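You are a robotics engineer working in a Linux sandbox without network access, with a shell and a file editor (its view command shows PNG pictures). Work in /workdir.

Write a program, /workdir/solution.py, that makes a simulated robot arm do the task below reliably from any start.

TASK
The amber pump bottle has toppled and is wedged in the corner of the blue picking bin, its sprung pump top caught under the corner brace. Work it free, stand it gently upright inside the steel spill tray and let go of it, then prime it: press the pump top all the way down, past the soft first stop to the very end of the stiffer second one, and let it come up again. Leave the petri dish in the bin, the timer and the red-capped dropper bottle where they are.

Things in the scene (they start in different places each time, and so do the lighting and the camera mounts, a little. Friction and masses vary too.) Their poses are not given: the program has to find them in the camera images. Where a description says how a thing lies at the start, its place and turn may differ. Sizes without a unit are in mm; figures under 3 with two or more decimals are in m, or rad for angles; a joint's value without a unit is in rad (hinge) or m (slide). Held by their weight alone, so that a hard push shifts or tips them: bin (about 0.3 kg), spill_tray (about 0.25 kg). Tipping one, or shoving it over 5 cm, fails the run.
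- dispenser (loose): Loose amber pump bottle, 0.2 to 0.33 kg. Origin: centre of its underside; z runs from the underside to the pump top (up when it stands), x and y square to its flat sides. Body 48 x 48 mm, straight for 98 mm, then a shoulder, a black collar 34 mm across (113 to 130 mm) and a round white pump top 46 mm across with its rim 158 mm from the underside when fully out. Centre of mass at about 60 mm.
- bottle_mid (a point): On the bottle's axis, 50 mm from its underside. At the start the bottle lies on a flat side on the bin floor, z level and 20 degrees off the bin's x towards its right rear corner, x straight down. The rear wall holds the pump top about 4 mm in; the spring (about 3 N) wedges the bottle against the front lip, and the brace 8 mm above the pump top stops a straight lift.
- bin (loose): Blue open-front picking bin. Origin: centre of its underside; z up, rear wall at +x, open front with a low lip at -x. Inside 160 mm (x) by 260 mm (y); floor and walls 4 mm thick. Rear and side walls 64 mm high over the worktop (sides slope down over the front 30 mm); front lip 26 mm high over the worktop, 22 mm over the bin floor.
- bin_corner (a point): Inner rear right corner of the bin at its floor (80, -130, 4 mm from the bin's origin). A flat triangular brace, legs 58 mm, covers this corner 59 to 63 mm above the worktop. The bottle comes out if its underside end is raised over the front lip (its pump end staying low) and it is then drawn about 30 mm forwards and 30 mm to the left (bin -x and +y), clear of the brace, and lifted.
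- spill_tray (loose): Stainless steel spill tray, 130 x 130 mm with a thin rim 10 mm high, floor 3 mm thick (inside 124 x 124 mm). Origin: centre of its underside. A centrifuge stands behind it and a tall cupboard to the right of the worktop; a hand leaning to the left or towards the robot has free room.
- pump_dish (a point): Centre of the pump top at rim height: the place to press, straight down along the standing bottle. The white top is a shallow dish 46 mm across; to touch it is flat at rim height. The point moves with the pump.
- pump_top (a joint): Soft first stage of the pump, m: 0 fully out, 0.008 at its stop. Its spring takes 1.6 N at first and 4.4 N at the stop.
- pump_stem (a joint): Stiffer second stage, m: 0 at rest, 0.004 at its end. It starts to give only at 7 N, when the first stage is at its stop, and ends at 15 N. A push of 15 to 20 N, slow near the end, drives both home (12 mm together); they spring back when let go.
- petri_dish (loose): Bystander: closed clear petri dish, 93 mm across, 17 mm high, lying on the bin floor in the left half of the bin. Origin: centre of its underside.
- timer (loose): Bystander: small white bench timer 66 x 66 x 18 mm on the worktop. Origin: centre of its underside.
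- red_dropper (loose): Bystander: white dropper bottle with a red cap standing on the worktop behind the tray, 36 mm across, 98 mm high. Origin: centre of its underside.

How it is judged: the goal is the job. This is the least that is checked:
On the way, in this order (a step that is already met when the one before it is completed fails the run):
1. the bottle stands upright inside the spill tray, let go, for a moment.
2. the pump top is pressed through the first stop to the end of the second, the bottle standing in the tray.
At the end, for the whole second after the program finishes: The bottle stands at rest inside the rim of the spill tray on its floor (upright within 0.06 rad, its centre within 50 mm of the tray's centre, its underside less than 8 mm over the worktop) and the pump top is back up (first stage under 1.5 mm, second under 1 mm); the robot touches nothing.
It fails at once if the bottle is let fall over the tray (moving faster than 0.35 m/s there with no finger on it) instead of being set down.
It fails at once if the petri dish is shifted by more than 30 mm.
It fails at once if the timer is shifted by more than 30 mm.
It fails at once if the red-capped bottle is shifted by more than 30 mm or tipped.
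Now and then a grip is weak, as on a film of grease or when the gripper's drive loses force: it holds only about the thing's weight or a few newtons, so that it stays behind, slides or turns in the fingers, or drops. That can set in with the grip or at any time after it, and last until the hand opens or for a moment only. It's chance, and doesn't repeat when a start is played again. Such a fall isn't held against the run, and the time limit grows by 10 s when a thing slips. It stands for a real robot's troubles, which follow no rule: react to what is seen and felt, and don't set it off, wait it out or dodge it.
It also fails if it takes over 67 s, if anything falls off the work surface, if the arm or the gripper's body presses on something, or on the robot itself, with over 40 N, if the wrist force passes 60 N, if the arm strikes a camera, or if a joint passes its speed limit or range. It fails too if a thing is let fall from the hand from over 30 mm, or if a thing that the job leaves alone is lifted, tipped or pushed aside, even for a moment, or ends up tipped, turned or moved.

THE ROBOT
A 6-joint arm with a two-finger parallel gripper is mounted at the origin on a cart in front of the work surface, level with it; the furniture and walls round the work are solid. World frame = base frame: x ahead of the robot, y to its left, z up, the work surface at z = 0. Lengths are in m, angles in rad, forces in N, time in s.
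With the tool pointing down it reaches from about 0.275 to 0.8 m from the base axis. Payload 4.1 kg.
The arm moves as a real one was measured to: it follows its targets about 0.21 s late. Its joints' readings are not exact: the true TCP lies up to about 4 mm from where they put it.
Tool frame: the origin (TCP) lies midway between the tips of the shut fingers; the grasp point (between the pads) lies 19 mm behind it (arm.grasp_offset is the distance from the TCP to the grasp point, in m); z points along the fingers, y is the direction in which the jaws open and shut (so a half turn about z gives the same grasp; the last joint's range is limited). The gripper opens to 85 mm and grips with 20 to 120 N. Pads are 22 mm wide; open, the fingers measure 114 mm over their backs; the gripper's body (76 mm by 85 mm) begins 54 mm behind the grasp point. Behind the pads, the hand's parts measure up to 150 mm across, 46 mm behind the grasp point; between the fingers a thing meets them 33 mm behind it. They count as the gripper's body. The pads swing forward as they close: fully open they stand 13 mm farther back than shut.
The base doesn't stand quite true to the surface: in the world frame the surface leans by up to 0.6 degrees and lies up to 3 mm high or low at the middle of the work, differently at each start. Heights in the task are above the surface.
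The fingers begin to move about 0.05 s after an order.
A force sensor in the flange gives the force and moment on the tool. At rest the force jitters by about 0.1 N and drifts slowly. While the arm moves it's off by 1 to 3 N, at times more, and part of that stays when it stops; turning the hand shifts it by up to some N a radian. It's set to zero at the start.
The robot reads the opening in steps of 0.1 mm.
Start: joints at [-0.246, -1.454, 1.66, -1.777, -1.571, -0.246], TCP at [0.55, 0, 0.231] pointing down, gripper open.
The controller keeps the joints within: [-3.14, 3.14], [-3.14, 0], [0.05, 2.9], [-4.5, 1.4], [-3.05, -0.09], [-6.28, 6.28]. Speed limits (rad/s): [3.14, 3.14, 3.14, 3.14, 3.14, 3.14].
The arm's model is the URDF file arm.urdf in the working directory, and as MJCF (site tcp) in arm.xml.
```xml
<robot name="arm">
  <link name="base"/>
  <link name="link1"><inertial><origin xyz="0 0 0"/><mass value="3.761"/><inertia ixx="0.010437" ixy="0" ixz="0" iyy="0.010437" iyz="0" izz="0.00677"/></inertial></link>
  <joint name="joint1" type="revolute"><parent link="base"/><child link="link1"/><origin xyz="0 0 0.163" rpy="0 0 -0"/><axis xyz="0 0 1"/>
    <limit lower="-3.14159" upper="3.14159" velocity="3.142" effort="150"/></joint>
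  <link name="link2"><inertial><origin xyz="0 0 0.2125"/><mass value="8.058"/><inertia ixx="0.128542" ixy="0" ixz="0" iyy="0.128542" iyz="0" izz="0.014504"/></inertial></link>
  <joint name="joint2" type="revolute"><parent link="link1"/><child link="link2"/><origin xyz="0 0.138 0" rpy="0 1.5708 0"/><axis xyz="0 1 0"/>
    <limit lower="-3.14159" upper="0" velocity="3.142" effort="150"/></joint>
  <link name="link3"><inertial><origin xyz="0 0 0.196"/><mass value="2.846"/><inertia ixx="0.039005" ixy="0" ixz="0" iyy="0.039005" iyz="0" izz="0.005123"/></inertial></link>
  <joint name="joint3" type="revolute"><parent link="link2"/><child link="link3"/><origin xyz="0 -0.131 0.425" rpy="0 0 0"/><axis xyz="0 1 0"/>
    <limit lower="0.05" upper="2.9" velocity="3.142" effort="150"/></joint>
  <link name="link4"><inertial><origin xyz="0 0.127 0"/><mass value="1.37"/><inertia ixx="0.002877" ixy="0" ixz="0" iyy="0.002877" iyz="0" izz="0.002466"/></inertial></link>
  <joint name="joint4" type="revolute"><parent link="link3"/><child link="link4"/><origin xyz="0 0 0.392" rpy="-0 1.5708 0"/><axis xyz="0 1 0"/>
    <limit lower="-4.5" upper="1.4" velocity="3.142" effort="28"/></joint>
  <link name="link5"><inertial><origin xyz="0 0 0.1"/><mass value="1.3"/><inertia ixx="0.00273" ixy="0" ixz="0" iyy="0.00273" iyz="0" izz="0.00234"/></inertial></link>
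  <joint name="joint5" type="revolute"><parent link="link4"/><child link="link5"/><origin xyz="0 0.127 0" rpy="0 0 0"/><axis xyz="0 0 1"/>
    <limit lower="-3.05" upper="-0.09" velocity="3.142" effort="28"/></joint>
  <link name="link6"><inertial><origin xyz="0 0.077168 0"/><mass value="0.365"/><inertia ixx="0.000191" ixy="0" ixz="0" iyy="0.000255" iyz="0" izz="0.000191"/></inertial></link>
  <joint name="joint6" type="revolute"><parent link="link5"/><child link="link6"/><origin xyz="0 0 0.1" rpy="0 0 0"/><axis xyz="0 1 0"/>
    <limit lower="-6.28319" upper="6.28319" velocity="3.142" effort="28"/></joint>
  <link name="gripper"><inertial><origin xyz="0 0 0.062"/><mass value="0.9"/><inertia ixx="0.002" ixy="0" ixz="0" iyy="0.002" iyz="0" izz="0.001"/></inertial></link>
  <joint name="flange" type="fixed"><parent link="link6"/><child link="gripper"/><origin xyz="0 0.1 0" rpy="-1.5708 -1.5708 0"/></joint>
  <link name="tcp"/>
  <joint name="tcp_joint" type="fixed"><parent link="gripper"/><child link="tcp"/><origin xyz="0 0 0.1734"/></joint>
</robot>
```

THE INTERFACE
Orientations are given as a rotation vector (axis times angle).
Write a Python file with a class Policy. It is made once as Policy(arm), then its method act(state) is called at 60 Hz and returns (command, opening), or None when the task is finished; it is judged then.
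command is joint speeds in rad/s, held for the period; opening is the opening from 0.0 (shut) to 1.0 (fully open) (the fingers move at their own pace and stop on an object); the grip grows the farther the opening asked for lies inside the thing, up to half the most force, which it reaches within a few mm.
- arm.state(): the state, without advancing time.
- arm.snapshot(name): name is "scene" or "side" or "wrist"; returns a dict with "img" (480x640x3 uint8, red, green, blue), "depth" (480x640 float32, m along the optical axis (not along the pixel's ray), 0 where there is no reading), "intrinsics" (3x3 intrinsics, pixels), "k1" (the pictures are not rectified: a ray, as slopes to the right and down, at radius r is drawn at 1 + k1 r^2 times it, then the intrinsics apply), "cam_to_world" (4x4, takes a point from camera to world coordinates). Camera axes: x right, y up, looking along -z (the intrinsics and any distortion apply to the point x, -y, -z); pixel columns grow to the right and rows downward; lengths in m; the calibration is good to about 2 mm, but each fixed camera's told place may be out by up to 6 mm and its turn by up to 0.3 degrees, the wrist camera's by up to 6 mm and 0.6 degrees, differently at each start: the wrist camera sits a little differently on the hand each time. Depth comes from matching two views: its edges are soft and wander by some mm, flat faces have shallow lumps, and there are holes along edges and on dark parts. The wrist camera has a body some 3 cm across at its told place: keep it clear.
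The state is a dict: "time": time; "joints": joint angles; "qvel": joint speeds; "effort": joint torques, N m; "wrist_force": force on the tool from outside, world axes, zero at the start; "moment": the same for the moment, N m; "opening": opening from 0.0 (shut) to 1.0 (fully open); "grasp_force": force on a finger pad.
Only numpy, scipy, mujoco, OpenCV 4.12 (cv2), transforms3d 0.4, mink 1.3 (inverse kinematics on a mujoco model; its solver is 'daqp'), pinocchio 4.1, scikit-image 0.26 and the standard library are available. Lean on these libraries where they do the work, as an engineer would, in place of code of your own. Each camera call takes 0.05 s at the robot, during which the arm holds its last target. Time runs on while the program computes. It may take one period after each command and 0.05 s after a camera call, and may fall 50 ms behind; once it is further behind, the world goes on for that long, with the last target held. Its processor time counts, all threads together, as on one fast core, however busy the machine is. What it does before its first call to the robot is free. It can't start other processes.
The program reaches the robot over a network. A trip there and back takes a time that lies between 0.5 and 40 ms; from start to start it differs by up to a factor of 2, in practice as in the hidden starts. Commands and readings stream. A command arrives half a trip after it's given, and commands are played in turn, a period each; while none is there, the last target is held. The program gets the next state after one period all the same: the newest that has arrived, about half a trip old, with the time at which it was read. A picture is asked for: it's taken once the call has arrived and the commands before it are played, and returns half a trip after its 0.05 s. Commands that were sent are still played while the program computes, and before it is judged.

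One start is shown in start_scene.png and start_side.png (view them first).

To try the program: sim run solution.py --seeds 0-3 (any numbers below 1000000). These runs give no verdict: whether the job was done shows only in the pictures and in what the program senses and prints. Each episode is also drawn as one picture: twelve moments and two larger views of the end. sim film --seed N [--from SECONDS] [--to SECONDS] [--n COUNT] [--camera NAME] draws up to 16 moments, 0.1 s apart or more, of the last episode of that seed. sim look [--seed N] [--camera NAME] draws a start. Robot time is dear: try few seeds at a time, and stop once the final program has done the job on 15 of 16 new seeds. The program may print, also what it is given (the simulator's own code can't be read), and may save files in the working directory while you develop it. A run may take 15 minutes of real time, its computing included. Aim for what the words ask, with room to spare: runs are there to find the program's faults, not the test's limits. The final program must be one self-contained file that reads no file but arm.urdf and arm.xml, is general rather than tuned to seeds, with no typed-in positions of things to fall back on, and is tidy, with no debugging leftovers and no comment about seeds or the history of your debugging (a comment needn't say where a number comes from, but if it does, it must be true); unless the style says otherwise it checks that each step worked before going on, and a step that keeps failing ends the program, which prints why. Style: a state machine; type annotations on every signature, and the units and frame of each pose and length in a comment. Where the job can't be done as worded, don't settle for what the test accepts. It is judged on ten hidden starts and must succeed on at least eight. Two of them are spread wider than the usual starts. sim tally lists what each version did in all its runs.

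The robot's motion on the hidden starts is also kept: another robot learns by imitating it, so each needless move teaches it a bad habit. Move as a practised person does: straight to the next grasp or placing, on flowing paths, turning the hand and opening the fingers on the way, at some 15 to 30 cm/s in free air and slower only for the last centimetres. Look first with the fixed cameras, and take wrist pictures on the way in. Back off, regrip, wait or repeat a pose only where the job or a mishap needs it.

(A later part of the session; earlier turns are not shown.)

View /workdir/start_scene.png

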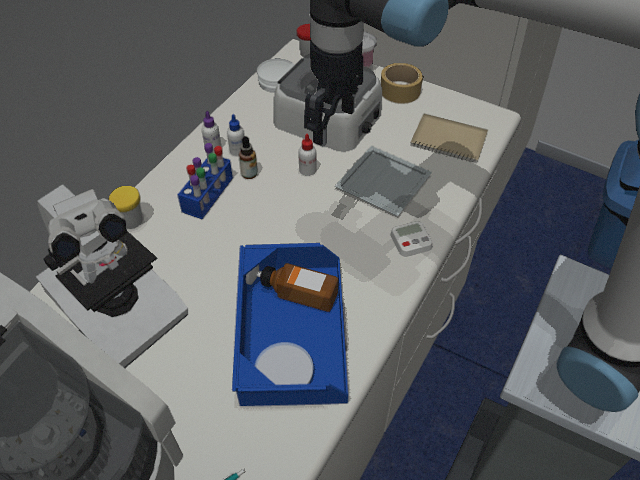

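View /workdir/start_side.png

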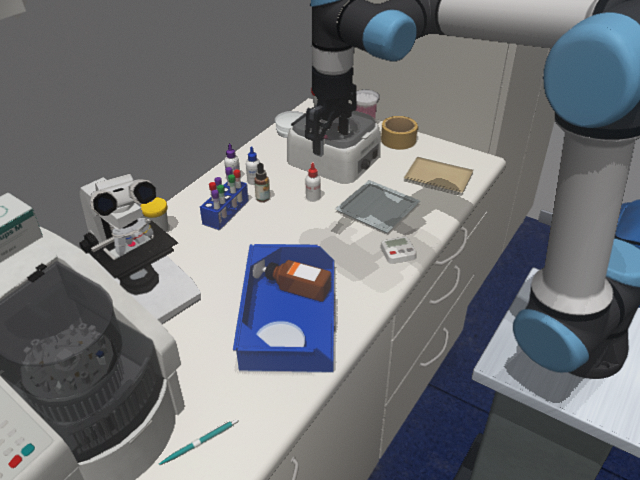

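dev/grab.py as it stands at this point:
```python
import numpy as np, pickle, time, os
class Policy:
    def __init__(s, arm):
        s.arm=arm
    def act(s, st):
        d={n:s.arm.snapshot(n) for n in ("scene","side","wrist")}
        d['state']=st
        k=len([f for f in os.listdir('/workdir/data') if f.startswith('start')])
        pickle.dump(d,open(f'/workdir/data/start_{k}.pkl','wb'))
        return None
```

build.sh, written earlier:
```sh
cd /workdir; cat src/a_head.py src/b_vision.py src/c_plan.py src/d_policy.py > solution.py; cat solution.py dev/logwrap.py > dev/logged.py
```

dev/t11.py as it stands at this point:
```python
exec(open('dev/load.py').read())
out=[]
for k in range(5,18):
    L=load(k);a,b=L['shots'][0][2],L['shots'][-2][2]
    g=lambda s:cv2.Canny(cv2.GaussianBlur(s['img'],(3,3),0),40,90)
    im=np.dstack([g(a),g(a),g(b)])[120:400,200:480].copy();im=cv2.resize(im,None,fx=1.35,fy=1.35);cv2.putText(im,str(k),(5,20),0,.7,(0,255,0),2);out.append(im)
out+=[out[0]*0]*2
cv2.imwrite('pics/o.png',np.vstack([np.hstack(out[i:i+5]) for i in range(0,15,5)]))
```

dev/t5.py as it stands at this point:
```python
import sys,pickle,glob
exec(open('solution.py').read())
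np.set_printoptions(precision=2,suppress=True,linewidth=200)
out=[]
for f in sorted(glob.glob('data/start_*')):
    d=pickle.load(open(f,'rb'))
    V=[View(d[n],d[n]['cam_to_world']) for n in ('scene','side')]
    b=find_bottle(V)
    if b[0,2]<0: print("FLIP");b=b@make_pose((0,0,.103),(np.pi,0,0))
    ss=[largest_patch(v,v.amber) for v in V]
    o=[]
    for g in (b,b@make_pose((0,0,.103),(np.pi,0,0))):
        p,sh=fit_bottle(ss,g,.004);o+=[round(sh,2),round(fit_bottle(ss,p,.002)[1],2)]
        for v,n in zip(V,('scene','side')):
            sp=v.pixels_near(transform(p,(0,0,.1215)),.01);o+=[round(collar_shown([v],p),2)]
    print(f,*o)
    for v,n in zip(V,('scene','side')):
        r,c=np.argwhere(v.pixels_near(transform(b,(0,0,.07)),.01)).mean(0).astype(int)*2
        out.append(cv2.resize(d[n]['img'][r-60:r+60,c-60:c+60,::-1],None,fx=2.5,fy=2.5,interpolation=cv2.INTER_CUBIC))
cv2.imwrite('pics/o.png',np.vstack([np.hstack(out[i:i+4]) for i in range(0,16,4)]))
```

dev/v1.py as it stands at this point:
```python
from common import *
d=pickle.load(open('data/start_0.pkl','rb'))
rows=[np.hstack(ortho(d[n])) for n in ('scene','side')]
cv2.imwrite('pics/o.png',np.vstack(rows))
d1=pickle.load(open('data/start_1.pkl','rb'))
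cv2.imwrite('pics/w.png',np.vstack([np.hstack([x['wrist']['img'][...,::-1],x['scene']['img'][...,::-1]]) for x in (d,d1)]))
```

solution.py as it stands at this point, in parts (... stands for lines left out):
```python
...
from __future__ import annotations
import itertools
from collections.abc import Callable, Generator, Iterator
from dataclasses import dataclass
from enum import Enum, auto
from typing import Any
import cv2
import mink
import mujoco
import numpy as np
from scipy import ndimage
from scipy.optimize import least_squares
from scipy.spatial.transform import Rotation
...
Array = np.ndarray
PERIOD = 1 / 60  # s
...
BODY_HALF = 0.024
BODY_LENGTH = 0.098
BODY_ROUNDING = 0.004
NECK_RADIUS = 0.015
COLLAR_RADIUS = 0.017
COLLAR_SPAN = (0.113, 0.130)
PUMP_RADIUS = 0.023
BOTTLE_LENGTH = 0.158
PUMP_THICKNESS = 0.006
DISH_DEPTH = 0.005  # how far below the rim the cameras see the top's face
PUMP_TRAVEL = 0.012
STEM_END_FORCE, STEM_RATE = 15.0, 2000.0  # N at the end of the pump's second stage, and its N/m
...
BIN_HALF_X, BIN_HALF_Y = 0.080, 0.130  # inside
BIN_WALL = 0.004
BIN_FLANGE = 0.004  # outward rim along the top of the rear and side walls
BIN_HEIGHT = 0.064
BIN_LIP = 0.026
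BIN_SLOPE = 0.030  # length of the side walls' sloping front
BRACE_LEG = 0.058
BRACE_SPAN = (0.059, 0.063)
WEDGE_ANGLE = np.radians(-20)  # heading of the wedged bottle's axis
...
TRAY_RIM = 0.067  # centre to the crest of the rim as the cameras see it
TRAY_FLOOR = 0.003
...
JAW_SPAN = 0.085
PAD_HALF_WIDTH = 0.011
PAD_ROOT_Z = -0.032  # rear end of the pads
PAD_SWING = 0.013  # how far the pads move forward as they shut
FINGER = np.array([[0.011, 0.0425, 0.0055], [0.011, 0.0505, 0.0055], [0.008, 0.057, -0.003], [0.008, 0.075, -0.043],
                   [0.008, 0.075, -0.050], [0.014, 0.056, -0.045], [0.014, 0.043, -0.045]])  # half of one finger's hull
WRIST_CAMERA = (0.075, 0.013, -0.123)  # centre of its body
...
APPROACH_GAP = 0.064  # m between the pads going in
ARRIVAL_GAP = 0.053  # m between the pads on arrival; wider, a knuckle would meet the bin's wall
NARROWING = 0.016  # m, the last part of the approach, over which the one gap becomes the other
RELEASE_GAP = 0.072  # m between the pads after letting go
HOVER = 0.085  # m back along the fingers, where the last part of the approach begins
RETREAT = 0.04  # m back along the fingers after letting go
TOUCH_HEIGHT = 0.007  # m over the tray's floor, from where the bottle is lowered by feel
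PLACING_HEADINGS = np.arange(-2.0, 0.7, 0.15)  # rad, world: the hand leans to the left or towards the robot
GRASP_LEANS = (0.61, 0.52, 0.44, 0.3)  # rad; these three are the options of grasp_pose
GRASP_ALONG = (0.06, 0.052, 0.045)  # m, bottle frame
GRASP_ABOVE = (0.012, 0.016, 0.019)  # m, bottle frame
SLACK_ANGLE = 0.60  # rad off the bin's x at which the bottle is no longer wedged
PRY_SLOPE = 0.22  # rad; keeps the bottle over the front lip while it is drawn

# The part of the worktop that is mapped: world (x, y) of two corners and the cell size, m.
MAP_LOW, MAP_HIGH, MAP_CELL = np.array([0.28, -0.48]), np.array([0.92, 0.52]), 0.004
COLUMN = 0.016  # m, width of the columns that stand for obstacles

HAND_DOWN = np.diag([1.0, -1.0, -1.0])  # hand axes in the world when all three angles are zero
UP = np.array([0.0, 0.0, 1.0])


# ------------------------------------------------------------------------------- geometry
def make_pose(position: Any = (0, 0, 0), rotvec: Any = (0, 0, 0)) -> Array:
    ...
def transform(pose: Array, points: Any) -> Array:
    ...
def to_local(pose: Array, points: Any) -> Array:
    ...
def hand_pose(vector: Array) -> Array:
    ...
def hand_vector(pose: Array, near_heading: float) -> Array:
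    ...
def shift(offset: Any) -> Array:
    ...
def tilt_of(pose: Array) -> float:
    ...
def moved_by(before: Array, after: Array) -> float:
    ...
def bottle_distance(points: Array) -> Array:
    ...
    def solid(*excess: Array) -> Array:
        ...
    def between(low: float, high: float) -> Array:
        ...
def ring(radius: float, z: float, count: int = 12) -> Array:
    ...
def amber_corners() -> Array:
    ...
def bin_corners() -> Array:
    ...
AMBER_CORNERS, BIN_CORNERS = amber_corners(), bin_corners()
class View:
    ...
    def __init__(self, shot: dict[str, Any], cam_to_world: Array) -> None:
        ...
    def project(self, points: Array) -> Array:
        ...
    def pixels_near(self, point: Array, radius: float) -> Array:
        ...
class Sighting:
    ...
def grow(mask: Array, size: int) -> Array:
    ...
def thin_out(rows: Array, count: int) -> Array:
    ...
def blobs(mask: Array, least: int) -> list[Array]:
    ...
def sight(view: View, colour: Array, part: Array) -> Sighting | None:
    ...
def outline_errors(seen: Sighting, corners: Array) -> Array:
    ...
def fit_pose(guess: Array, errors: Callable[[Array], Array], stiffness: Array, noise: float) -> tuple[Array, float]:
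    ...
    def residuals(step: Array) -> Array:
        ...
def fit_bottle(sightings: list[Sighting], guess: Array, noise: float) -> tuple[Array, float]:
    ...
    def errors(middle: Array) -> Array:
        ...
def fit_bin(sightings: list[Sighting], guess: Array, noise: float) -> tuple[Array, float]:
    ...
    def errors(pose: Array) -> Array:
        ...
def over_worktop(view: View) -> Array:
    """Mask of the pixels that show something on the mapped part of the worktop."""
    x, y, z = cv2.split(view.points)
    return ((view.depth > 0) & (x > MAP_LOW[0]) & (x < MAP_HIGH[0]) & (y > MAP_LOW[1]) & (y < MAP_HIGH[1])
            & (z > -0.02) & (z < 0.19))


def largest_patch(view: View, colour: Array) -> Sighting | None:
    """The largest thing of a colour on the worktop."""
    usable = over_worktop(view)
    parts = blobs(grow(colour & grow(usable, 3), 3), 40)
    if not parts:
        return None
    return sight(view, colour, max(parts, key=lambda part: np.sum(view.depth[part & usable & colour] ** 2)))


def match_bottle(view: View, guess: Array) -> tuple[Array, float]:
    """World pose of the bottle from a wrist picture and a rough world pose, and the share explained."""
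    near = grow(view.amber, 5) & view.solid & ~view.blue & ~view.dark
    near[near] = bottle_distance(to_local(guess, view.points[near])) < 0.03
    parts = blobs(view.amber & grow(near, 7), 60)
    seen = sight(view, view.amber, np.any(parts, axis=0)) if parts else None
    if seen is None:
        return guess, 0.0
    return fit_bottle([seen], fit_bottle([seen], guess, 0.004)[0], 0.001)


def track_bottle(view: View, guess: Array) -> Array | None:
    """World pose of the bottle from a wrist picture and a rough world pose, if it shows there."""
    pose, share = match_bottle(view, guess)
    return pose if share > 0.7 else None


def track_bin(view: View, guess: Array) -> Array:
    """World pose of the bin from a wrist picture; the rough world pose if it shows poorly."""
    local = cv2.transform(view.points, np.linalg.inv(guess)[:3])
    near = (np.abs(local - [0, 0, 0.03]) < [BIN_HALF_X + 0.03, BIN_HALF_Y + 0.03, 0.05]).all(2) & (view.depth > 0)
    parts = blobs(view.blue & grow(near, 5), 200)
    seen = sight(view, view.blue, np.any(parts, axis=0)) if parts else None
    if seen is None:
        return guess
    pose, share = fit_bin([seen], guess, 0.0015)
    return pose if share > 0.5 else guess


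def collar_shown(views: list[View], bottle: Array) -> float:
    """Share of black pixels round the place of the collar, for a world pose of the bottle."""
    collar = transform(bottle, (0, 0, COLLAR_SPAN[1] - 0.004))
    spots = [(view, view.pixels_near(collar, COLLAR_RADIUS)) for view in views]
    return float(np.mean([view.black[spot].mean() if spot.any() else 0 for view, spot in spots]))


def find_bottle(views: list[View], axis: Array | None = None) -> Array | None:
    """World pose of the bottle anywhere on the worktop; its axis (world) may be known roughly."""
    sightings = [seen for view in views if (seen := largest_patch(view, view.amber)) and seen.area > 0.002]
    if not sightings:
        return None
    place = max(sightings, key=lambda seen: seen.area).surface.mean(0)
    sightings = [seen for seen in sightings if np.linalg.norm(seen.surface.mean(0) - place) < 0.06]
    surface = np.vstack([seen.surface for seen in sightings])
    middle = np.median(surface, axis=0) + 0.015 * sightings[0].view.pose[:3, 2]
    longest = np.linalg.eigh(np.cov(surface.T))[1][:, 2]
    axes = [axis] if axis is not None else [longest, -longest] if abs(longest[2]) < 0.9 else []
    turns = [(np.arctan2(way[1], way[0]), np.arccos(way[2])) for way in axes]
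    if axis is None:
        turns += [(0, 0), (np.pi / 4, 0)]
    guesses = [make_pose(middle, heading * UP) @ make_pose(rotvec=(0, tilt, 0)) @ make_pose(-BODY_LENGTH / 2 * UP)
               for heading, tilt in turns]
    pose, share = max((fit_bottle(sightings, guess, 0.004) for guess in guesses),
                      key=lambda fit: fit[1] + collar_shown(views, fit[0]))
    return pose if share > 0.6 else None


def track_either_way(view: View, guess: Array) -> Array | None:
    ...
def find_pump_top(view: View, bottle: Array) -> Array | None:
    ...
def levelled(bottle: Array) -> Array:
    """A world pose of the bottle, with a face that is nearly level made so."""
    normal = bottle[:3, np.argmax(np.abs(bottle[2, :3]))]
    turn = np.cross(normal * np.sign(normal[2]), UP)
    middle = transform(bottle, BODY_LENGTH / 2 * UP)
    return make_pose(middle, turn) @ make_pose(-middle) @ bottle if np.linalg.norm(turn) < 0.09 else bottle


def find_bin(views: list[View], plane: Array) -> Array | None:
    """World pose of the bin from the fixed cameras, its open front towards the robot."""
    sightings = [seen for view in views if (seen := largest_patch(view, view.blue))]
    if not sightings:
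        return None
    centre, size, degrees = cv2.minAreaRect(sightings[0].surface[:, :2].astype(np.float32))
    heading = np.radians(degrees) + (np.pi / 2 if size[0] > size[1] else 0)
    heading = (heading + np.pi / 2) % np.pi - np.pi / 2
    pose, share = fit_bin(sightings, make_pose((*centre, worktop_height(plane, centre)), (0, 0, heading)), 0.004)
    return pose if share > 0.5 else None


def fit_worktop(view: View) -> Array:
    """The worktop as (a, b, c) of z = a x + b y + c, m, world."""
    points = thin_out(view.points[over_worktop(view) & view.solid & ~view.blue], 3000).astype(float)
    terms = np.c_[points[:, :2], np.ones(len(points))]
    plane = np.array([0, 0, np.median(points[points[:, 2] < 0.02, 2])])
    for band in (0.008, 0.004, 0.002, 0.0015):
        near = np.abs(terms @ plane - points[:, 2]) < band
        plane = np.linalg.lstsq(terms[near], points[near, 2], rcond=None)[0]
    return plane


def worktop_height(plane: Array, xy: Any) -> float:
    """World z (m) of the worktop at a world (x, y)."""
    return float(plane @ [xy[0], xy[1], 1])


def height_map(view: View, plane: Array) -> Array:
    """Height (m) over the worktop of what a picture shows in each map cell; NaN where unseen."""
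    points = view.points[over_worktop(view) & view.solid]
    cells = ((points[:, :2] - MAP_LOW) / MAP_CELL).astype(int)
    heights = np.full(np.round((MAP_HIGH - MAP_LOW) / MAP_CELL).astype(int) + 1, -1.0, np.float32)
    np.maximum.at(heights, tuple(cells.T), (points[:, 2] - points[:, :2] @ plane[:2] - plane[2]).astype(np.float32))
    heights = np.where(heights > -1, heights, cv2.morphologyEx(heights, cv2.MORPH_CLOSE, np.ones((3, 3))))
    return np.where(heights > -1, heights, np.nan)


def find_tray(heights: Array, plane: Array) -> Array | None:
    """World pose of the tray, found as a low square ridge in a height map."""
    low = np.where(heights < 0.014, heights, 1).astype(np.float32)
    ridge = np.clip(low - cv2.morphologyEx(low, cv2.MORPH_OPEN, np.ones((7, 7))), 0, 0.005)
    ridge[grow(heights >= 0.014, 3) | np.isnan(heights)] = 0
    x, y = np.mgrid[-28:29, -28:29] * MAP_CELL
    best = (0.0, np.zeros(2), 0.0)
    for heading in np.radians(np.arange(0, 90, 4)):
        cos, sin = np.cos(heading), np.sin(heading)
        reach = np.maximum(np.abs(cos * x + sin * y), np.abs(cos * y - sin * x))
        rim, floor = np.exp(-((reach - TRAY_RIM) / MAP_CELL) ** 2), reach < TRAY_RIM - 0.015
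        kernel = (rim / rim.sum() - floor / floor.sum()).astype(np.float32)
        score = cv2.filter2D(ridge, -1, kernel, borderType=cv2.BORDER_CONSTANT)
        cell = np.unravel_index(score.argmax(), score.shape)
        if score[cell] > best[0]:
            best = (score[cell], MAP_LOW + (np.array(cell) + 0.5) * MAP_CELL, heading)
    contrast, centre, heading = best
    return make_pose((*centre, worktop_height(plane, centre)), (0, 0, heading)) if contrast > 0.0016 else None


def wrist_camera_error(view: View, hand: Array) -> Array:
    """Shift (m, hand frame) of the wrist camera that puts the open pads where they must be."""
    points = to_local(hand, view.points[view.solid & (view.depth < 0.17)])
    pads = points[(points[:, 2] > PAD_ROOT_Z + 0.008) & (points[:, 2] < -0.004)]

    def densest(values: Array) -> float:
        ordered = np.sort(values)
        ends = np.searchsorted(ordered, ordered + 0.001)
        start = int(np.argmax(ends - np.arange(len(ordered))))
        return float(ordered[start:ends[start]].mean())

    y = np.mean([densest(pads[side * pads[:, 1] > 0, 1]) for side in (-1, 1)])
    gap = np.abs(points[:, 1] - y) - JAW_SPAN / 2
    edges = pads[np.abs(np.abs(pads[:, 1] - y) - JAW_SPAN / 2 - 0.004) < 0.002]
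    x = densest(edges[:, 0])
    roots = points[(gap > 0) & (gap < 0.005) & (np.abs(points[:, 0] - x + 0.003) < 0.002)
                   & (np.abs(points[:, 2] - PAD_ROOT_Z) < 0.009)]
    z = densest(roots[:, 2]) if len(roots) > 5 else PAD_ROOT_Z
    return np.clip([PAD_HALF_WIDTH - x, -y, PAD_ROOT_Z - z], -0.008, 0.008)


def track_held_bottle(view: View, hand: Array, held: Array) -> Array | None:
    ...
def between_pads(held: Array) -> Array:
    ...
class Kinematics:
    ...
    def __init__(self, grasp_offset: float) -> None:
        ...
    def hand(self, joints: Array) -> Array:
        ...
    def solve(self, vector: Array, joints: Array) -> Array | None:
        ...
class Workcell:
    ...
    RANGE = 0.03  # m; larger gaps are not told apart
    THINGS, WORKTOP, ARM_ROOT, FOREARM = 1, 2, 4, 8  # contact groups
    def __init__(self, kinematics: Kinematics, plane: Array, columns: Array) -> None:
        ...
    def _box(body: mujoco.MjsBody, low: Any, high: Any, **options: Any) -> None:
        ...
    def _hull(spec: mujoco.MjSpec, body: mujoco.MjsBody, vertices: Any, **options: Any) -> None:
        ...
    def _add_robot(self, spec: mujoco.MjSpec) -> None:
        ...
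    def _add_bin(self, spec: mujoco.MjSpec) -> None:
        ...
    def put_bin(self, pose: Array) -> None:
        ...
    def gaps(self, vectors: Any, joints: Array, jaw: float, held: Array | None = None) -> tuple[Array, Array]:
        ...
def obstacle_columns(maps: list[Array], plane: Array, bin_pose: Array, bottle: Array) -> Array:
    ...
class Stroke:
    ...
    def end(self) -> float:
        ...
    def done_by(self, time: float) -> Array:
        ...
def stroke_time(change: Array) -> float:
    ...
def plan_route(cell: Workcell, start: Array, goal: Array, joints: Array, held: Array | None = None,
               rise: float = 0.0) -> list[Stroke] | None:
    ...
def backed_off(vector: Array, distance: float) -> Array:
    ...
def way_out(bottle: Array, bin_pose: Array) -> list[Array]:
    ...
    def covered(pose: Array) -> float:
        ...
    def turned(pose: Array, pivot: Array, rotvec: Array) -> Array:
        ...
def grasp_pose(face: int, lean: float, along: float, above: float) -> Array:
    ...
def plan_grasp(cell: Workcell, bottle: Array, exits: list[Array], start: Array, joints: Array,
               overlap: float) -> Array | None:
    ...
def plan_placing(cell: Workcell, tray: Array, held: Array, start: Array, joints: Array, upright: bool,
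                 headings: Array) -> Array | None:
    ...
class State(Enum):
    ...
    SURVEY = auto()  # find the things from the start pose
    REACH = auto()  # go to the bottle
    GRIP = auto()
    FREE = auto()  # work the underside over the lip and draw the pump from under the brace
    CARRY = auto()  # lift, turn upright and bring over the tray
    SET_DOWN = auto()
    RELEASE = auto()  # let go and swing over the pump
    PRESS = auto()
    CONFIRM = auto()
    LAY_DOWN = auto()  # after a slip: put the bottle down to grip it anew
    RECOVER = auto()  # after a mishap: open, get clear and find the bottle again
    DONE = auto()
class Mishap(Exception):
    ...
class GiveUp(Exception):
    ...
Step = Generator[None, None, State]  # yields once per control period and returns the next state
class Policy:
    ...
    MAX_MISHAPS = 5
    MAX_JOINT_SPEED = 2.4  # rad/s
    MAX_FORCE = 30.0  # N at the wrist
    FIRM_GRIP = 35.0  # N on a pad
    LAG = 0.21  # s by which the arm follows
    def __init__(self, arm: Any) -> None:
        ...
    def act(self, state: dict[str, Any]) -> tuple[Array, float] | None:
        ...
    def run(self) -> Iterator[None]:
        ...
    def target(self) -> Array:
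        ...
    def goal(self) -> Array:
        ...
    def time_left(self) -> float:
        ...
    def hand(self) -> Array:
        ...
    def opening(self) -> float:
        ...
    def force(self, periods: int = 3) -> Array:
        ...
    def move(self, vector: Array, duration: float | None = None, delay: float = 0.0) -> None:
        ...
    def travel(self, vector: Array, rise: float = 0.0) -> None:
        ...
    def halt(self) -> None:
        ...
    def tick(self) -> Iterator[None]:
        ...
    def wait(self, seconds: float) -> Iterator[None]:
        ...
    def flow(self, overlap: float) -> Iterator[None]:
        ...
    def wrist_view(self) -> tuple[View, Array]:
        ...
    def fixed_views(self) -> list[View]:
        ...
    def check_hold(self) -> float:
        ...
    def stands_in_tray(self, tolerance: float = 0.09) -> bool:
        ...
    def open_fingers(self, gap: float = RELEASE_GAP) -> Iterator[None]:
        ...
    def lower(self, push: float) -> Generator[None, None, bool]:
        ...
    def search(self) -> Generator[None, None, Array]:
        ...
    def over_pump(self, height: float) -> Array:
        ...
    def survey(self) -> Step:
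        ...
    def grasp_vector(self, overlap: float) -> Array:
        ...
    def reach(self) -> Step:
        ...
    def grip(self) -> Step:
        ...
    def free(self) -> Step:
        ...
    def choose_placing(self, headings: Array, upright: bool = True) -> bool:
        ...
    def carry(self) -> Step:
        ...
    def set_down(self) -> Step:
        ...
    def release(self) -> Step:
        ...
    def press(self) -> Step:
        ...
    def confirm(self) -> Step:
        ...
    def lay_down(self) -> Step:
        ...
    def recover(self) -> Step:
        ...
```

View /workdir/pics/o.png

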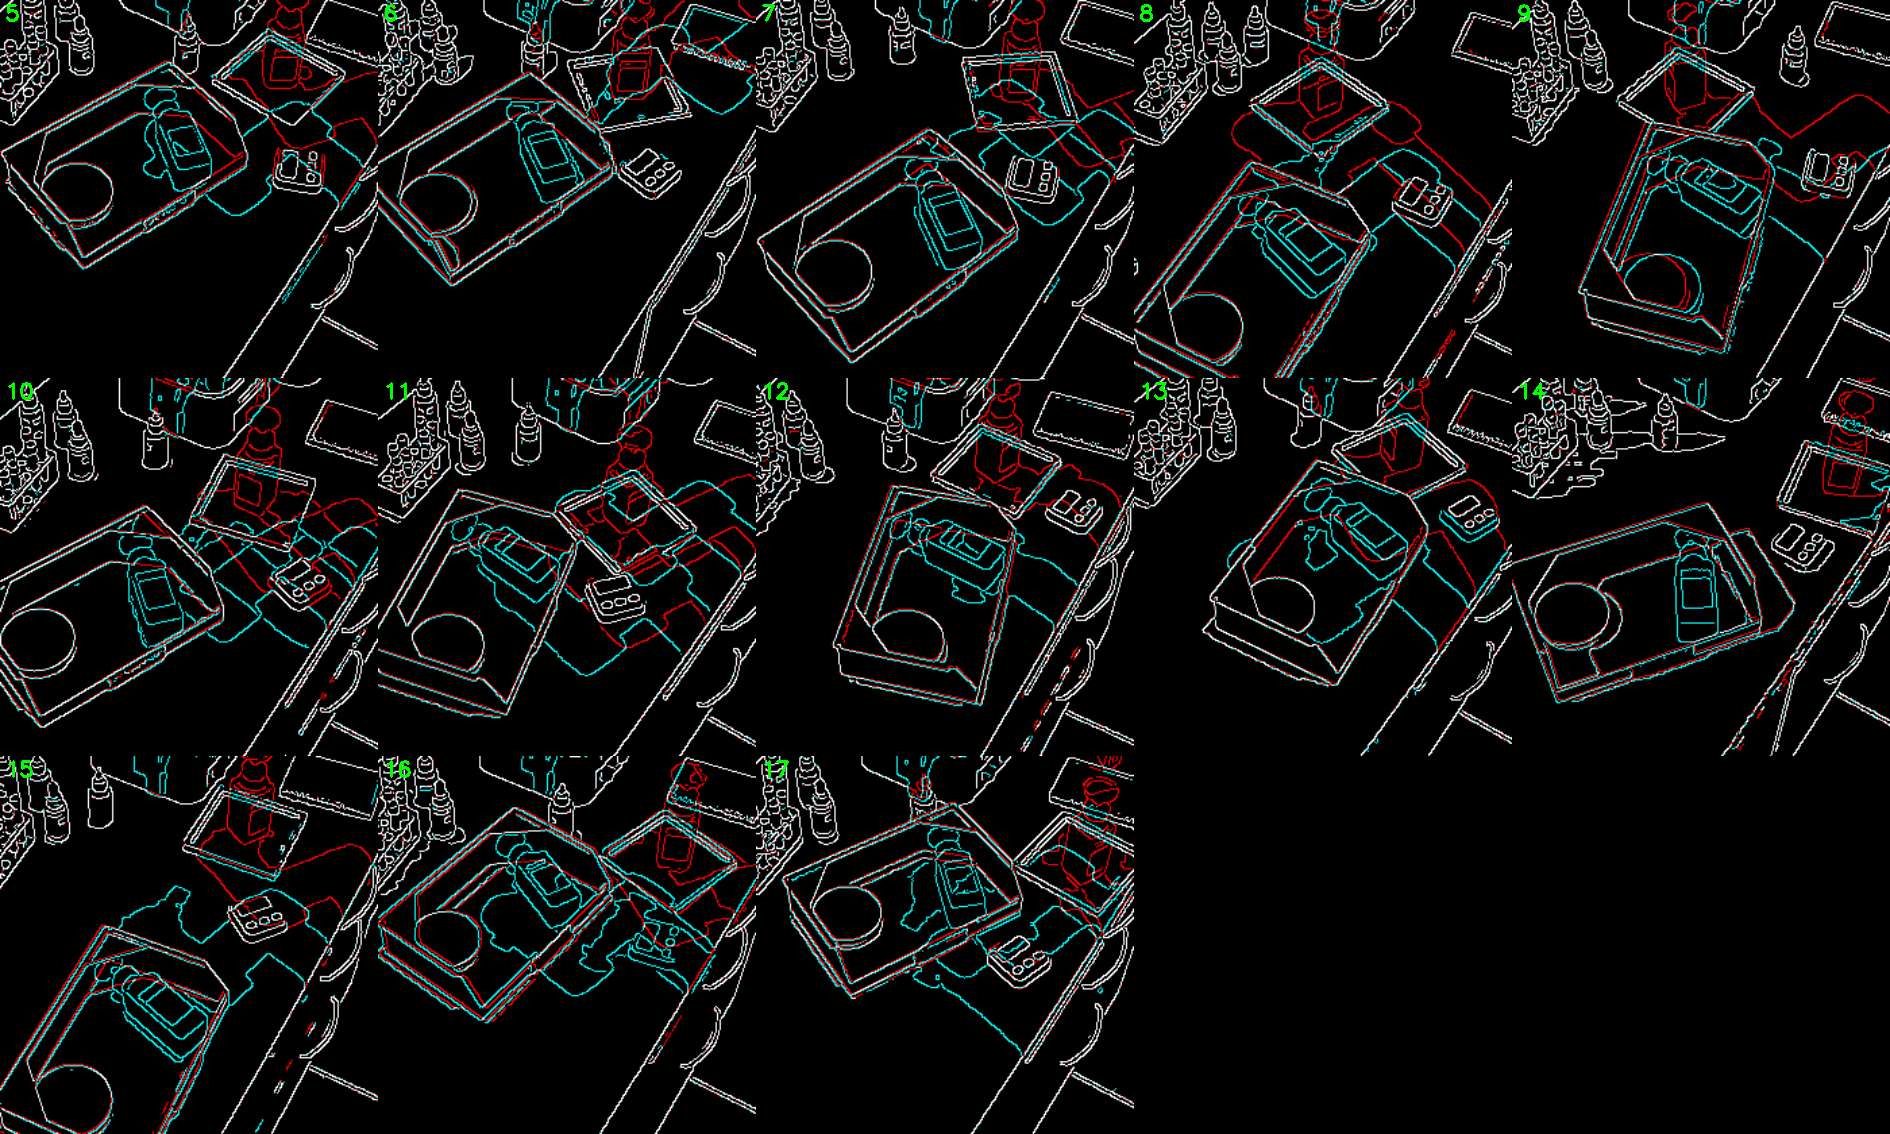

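```bash
cd /workdir; md5sum solution.py; sim run solution.py --seeds 100-107
```

```text
3481e86a635a518e712fb876cad33277  solution.py
seed 100: ran (1.55 s)
  peaks (forces smoothed over 0.04 s; joint_speed as a share of its limit): {'wrist_N': 0.01, 'joint_speed': 0.0}
  printed:
    stopped in SURVEY: the fixed cameras do not show the bin
seed 101: ran (15.81 s, 0.12 s of it while the program computed)
  peaks (forces smoothed over 0.04 s; joint_speed as a share of its limit): {'wrist_N': 18.63, 'joint_speed': 0.72}
  printed:
    done at 14.4 s
seed 102: ran (14.97 s, 0.13 s of it while the program computed)
  peaks (forces smoothed over 0.04 s; joint_speed as a share of its limit): {'wrist_N': 19.34, 'joint_speed': 0.73}
  printed:
    done at 13.6 s
seed 103: ran (15.32 s, 0.16 s of it while the program computed)
  peaks (forces smoothed over 0.04 s; joint_speed as a share of its limit): {'wrist_N': 19.25, 'joint_speed': 0.62}
  printed:
    done at 13.9 s
seed 104: ran (15.17 s, 0.16 s of it while the program computed)
  peaks (forces smoothed over 0.04 s; joint_speed as a share of its limit): {'wrist_N': 19.79, 'joint_speed': 0.7}
  printed:
    done at 13.8 s
seed 105: ran (14.77 s, 0.13 s of it while the program computed)
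  peaks (forces smoothed over 0.04 s; joint_speed as a share of its limit): {'wrist_N': 19.37, 'joint_speed': 0.74}
  printed:
    done at 13.4 s
seed 106: ran (5.61 s, 0.19 s of it while the program computed)
  peaks (forces smoothed over 0.04 s; joint_speed as a share of its limit): {'wrist_N': 6.11, 'joint_speed': 0.32}
  printed:
    stopped in LAY_DOWN: there is no room to put the bottle down
seed 107: ran (14.42 s, 0.14 s of it while the program computed)
  peaks (forces smoothed over 0.04 s; joint_speed as a share of its limit): {'wrist_N': 19.58, 'joint_speed': 0.74}
  printed:
    done at 13.0 s
seed 101 drawn, picture: /workdir/pics/film_34_101.png
seed 102 drawn, picture: /workdir/pics/film_34_102.png
seed 103 drawn, picture: /workdir/pics/film_34_103.png
seed 104 drawn, picture: /workdir/pics/film_34_104.png
seed 105 drawn, picture: /workdir/pics/film_34_105.png
seed 106 drawn, picture: /workdir/pics/film_34_106.png
seed 107 drawn, picture: /workdir/pics/film_34_107.png
8 run
```

```bash
cd /workdir; sim run dev/logged.py --seeds 106; sim run dev/grab.py --seeds 100; python -c "
import pickle,cv2,numpy as np
d=pickle.load(open('data/start_8.pkl','rb'));e=[pickle.load(open(f'data/run_18/0{i}.pkl','rb'))[2] for i in (0,2,3)]
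cv2.imwrite('pics/o.png',np.vstack([np.hstack([d[n]['img'] for n in ('scene','side','wrist')]),np.hstack([x['img'] for x in e])])[...,::-1])"
```

View /workdir/pics/o.png

```text
seed 106: ran (5.74 s, 0.17 s of it while the program computed)
  peaks (forces smoothed over 0.04 s; joint_speed as a share of its limit): {'wrist_N': 6.11, 'joint_speed': 0.32}
  printed:
      hold 3.77 0.5 tilt 1.733 [ 0.1944 -0.1088  0.0567]
    stopped in LAY_DOWN: there is no room to put the bottle down
    peak dF [('survey', 0), ('reach', 4), ('grip', 5), ('free', 7), ('carry', 2), ('lay_down', 0)]
    bin moved mm [ 2.6 -1.1] deg 0.5
    log 18 [('survey', 0.0), ('reach', 0.0), ('grip', 2.5), ('free', 2.8), ('carry', 3.9), ('lay_down', 4.3)] placing [0. 0. 0. 0. 0. 0.]
seed 106 drawn, picture: /workdir/pics/film_35_106.png
1 run
seed 100: ran (1.55 s)
  peaks (forces smoothed over 0.04 s; joint_speed as a share of its limit): {'wrist_N': 0.01, 'joint_speed': 0.0}
1 run
```

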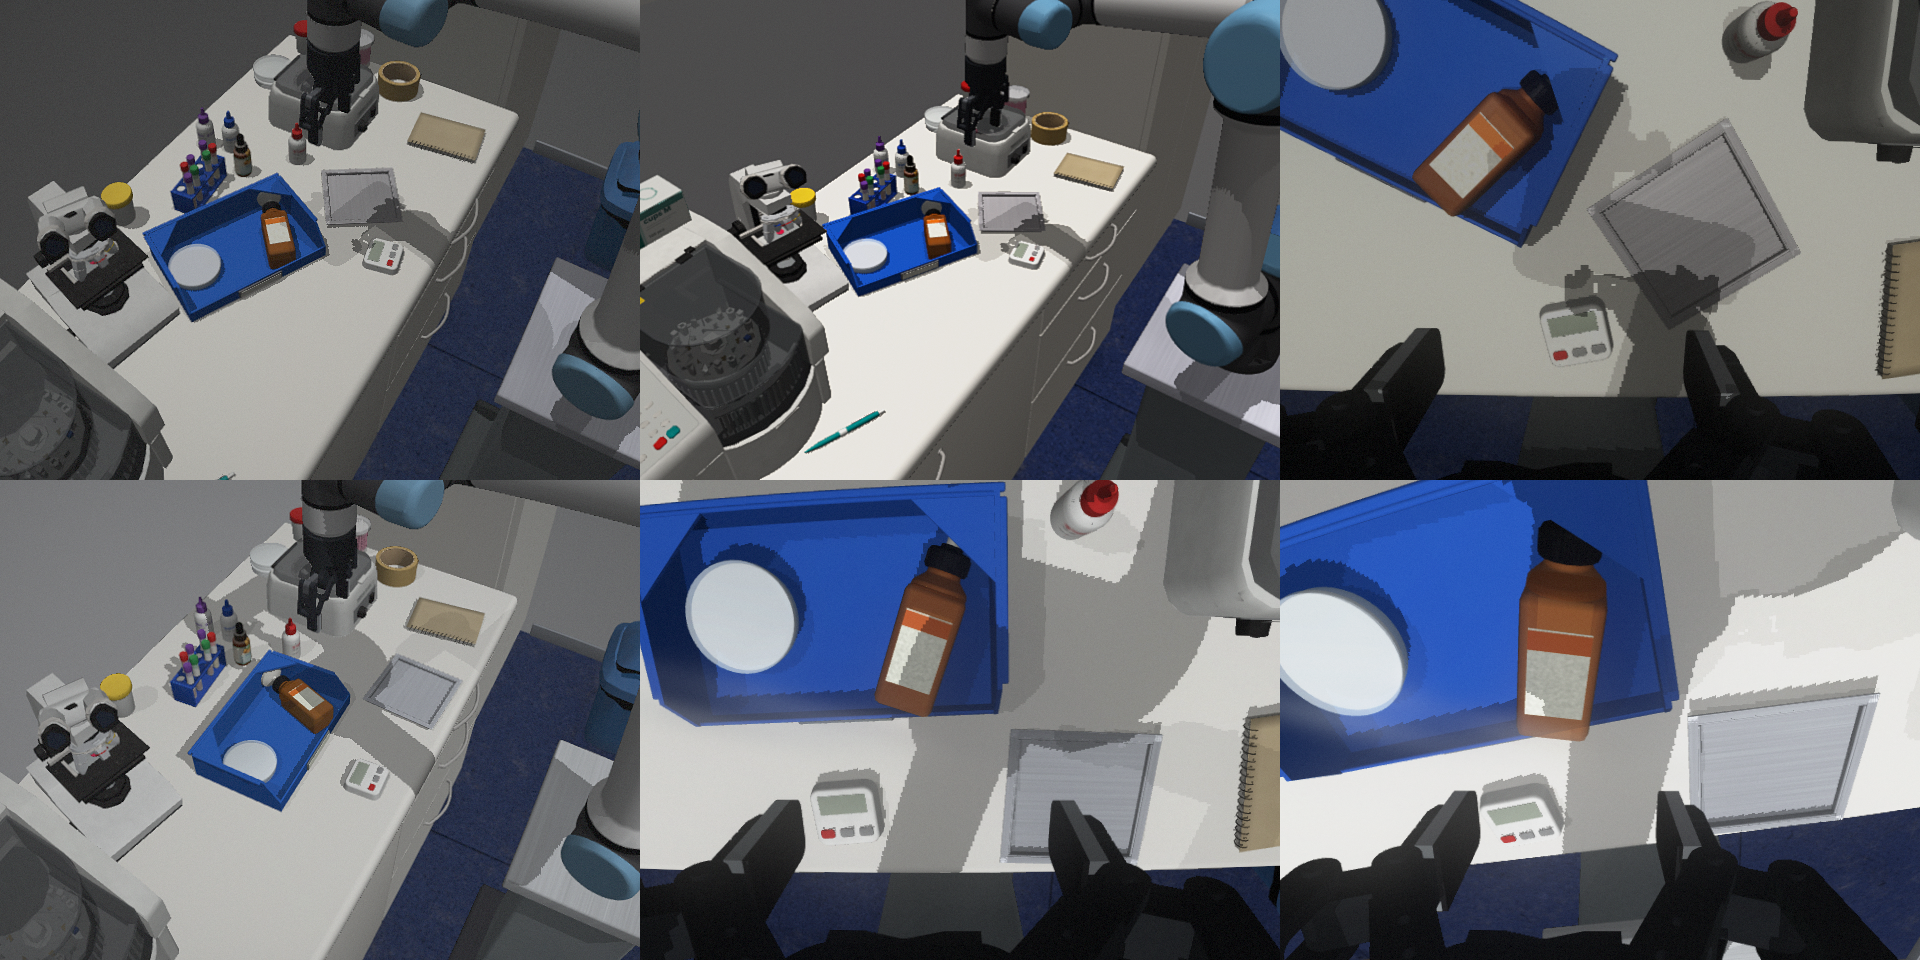

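```bash
cd /workdir; cat > dev/grab.py <<'E'
import numpy as np, pickle, time, os
class Policy:
    def __init__(s, arm):
        s.arm=arm
    def act(s, st):
        d={n:s.arm.snapshot(n) for n in ("scene","side","wrist")}
        d['state']=st
        pickle.dump(d,open(f'/workdir/data/start_{os.urandom(3).hex()}.pkl','wb'))
        return None
E
sim run dev/grab.py --seeds 200-219 | tail -1
cat > dev/sv.py <<'E'
exec(open('dev/load.py').read())
def starts():
    for f in sorted(glob.glob('data/start_*')): yield f[11:-4],pickle.load(open(f,'rb'))
    q=pickle.load(open('data/start_0.pkl','rb'))['state']
    for k in (5,6,10,11,12,13,16,18):
        L=load(k);d={n:s for n,_,s,*_ in L['shots'][:3]};d['state']=q;yield f'r{k}',d
class Arm:
    grasp_offset=.0187
    def __init__(s,d):s.d=d
    def state(s):return s.d['state']
    def snapshot(s,n):return s.d[n]
_oc=obstacle_columns
def obstacle_columns(*a):
    global COLS;COLS=_oc(*a);return COLS
ims=[]
for name,d in starts():
    p=Policy(Arm(d));t=time.time()
    try: next(p.survey());print(name,'SEARCH');continue
    except StopIteration: pass
    except GiveUp as e: print(name,'GIVEUP',e);continue
    t=time.time()-t
    r=np.linalg.inv(p.bin)@p.bottle;g=p.grasp_vector(.02);held=np.linalg.inv(hand_pose(g))@p.bottle
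    ex=way_out(p.bottle,p.bin);v=hand_vector(ex[-1]@np.linalg.inv(held),0);q=K.solve(v,p.joints)
    pv=plan_placing(p.cell,p.tray,held,v,q,True,PLACING_HEADINGS)
    ro=None if pv is None else plan_route(p.cell,v,pv+shift(.007*UP),q,held,.05)
    print(name,round(t,2),(r[:3,3]*1000).round(),np.degrees(np.arctan2(r[1,2],r[0,2])).round(1),'lean',g[4].round(2),'tray',p.tray[:2,3].round(2),'place',None if pv is None else (pv[3].round(2).item(),p.cell.gaps([pv,backed_off(pv,.04)],q,.072)[0].min().round(3).item()),'rise',ro and ro[0].change[2].round(3),len(plan_route(p.cell,p.goal,backed_off(g,HOVER),p.joints)))
    im=np.zeros((640,1000,3),np.uint8)
    for x,y,z in COLS: cv2.rectangle(im,(int((.52-y-.008)*1000),int((.92-x-.008)*1000)),(int((.52-y+.008)*1000),int((.92-x+.008)*1000)),[int(c) for c in cv2.applyColorMap(np.uint8([[min(z*1500+20,255)]]),cv2.COLORMAP_TURBO)[0,0]],-1)
    for P,pts in ((p.bin,BIN_CORNERS),(p.bottle,AMBER_CORNERS),(p.tray,np.array([[a,c,0] for a in(-.065,.065) for c in (-.065,.065)]))):
        w=transform(P,pts);cv2.polylines(im,[cv2.convexHull(np.int32(np.c_[.52-w[:,1],.92-w[:,0]]*1000))],True,(255,255,255),3)
    cv2.putText(im,name,(10,620),0,2,(0,255,0),3);ims.append(cv2.resize(im,None,fx=.32,fy=.32,interpolation=cv2.INTER_AREA))
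while len(ims)%6: ims.append(ims[0]*0)
cv2.imwrite('pics/o.png',np.vstack([np.hstack(ims[i:i+6]) for i in range(0,len(ims),6)]))
E
python - <<'E'
exec(open('dev/ed.py').read())
cut(B,"def track_bin","def collar_shown",'''def sight_bin(view: View, guess: Array) -> Sighting | None:
    """The blue that lies about a rough world pose of the bin."""
    local = cv2.transform(view.points, np.linalg.inv(guess)[:3])
    near = (np.abs(local - [0, 0, 0.03]) < [BIN_HALF_X + 0.025, BIN_HALF_Y + 0.025, 0.05]).all(2) & view.solid
    parts = blobs(view.blue & grow(near, 7), 200)
    return sight(view, view.blue, np.any(parts, axis=0)) if parts else None


def track_bin(view: View, guess: Array) -> Array:
    """World pose of the bin from a wrist picture; the rough world pose if it shows poorly."""
    seen = sight_bin(view, guess)
    if seen is None:
        return guess
    pose, share = fit_bin([seen], guess, 0.0015)
    return pose if share > 0.5 else guess


''')
cut(B,"def find_bin","def fit_worktop",'''def best_match(image: Array, headings: Array, template: Callable[[Array, Array], Array],
               radius: float) -> tuple[float, Array, float]:
    """Score, world (x, y) and heading (rad) at which a template fits a map best.

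    The template gives the weights at offsets (m) along its own x and y, out to a radius (m).
    """
    cells = round(radius / MAP_CELL)
    x, y = np.mgrid[-cells:cells + 1, -cells:cells + 1] * MAP_CELL
    best = (-np.inf, np.zeros(2), 0.0)
    for heading in headings:
        cos, sin = np.cos(heading), np.sin(heading)
        kernel = template(cos * x + sin * y, cos * y - sin * x).astype(np.float32)
        score = cv2.filter2D(image.astype(np.float32), -1, kernel, borderType=cv2.BORDER_CONSTANT)
        cell = np.unravel_index(score.argmax(), score.shape)
        if score[cell] > best[0]:
            best = (float(score[cell]), MAP_LOW + (np.array(cell) + 0.5) * MAP_CELL, float(heading))
    return best


def find_bin(views: list[View], plane: Array) -> Array | None:
    """World pose of the bin from the fixed cameras, its open front towards the robot."""
    points = np.vstack([view.points[view.blue & over_worktop(view)] for view in views])
    blue = np.zeros(MAP_SHAPE, np.uint8)
    blue[map_cells(points)] = 1

    def footprint(x: Array, y: Array) -> Array:
        beyond = np.maximum(np.abs(x) - BIN_HALF_X, np.abs(y) - BIN_HALF_Y) - BIN_WALL
        return np.select([beyond < 0, beyond < 0.02], [1.0, -0.5])

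    _, centre, heading = best_match(cv2.morphologyEx(blue, cv2.MORPH_CLOSE, np.ones((3, 3))),
                                    np.radians(np.arange(-72, 73, 8)), footprint, 0.19)
    pose, share = make_pose((*centre, worktop_height(plane, centre)), heading * UP), 0.0
    for _ in range(2):
        sightings = [seen for view in views if (seen := sight_bin(view, pose))]
        if sightings:
            pose, share = fit_bin(sightings, pose, 0.004)
    return pose if share > 0.5 else None


''')
sub(B,"def height_map(",'''def map_cells(points: Array) -> tuple[Array, Array]:
    """Rows and columns of the map cells under world points (m)."""
    rows, columns = ((points[:, :2] - MAP_LOW) / MAP_CELL).astype(int).T
    return rows, columns


def height_map(''')
cut(B,"    cells = ((points[:, :2] - MAP_LOW) / MAP_CELL).astype(int)\n    heights","    heights = np.where(heights > -1",'''    heights = np.full(MAP_SHAPE, -1.0, np.float32)
    np.maximum.at(heights, map_cells(points), (points[:, 2] - points[:, :2] @ plane[:2] - plane[2]).astype(np.float32))
''')
cut(B,"    ridge[grow(heights >= 0.014","def wrist_camera_error",'''    ridge[grow(heights >= 0.014, 3) | np.isnan(heights)] = 0

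    def square_rim(x: Array, y: Array) -> Array:
        reach = np.maximum(np.abs(x), np.abs(y))
        rim, floor = np.exp(-((reach - TRAY_RIM) / MAP_CELL) ** 2), reach < TRAY_RIM - 0.015
        return rim / rim.sum() - floor / floor.sum()

    contrast, centre, heading = best_match(ridge, np.radians(np.arange(0, 90, 4)), square_rim, 0.11)
    return make_pose((*centre, worktop_height(plane, centre)), heading * UP) if contrast > 0.0016 else None


''')
sub(A,"COLUMN = 0.016","MAP_SHAPE = tuple(np.round((MAP_HIGH - MAP_LOW) / MAP_CELL).astype(int) + 1)\nCOLUMN = 0.016")
cut(B,"def largest_patch","def match_bottle",'''def largest_amber_thing(view: View) -> Sighting | None:
    """The largest amber thing on the worktop."""
    usable = over_worktop(view)
    parts = blobs(grow(view.amber & grow(usable, 3), 3), 40)
    if not parts:
        return None
    return sight(view, view.amber, max(parts, key=lambda part: np.sum(view.depth[part & usable & view.amber] ** 2)))


''')
sub(B,"largest_patch(view, view.amber)","largest_amber_thing(view)")
E
sh build.sh; OMP_NUM_THREADS=1 python dev/sv.py
```

View /workdir/pics/o.png

```text
20 run
0 0.21 [-72. -51.  28.] -21.2 lean 0.61 tray [ 0.51 -0.18] place (-0.95, 0.024) rise 0.075 1
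0af05f 0.22 [-72. -52.  29.] -21.1 lean 0.61 tray [ 0.47 -0.19] place (-0.5, 0.025) rise 0.075 1
1 0.22 [-71. -53.  28.] -21.0 lean 0.61 tray [ 0.5  -0.18] place (-0.35, 0.029) rise 0.05 1
1c9fa4 0.21 [-71. -54.  27.] -21.5 lean 0.61 tray [ 0.48 -0.18] place (-0.8, 0.03) rise 0.075 1
1fd407 0.22 [-72. -55.  28.] -20.1 lean 0.61 tray [ 0.52 -0.19] place (-0.35, 0.03) rise 0.075 1
2 0.22 [-72. -54.  29.] -20.4 lean 0.61 tray [ 0.53 -0.15] place (-0.95, 0.027) rise 0.075 1
2a4ca7 0.23 [-71. -53.  28.] -20.8 lean 0.61 tray [ 0.52 -0.17] place (-0.2, 0.03) rise 0.075 1
3 0.24 [-72. -52.  28.] -22.4 lean 0.61 tray [ 0.63 -0.08] place (-0.5, 0.03) rise 0.075 1
31499b 0.23 [-70. -52.  29.] -21.3 lean 0.61 tray [ 0.48 -0.19] place (-0.65, 0.03) rise 0.075 1
4 0.22 [-72. -52.  29.] -22.0 lean 0.61 tray [ 0.63 -0.08] place (-0.35, 0.019) rise 0.075 1
444aad 0.22 [-72. -52.  28.] -21.0 lean 0.61 tray [ 0.43 -0.15] place (-1.55, 0.021) rise 0.075 1
4f99f7 0.24 [-71. -54.  29.] -20.4 lean 0.61 tray [ 0.53 -0.11] place (-0.95, 0.03) rise 0.075 1
5 0.23 [-71. -54.  29.] -19.9 lean 0.61 tray [ 0.43 -0.17] place (-1.1, 0.019) rise 0.075 1
575723 0.22 [-71. -53.  28.] -21.0 lean 0.61 tray [ 0.51 -0.19] place (-0.35, 0.03) rise 0.075 1
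6 0.23 [-74. -54.  28.] -21.2 lean 0.61 tray [ 0.53 -0.19] place (-0.5, 0.03) rise 0.075 1
61c97f 0.22 [-71. -53.  29.] -21.0 lean 0.61 tray [ 0.49 -0.2 ] place (-0.65, 0.03) rise 0.05 1
7 0.27 [-71. -53.  29.] -20.1 lean 0.61 tray [ 0.42 -0.19] place (-0.95, 0.021) rise 0.075 1
Traceback (most recent call last):
  File "/workdir/dev/sv.py", line 23, in <module>
    ex=way_out(p.bottle,p.bin);v=hand_vector(ex[-1]@np.linalg.inv(held),0);q=K.solve(v,p.joints)
                                             ~~^^^^
IndexError: list index out of range
```

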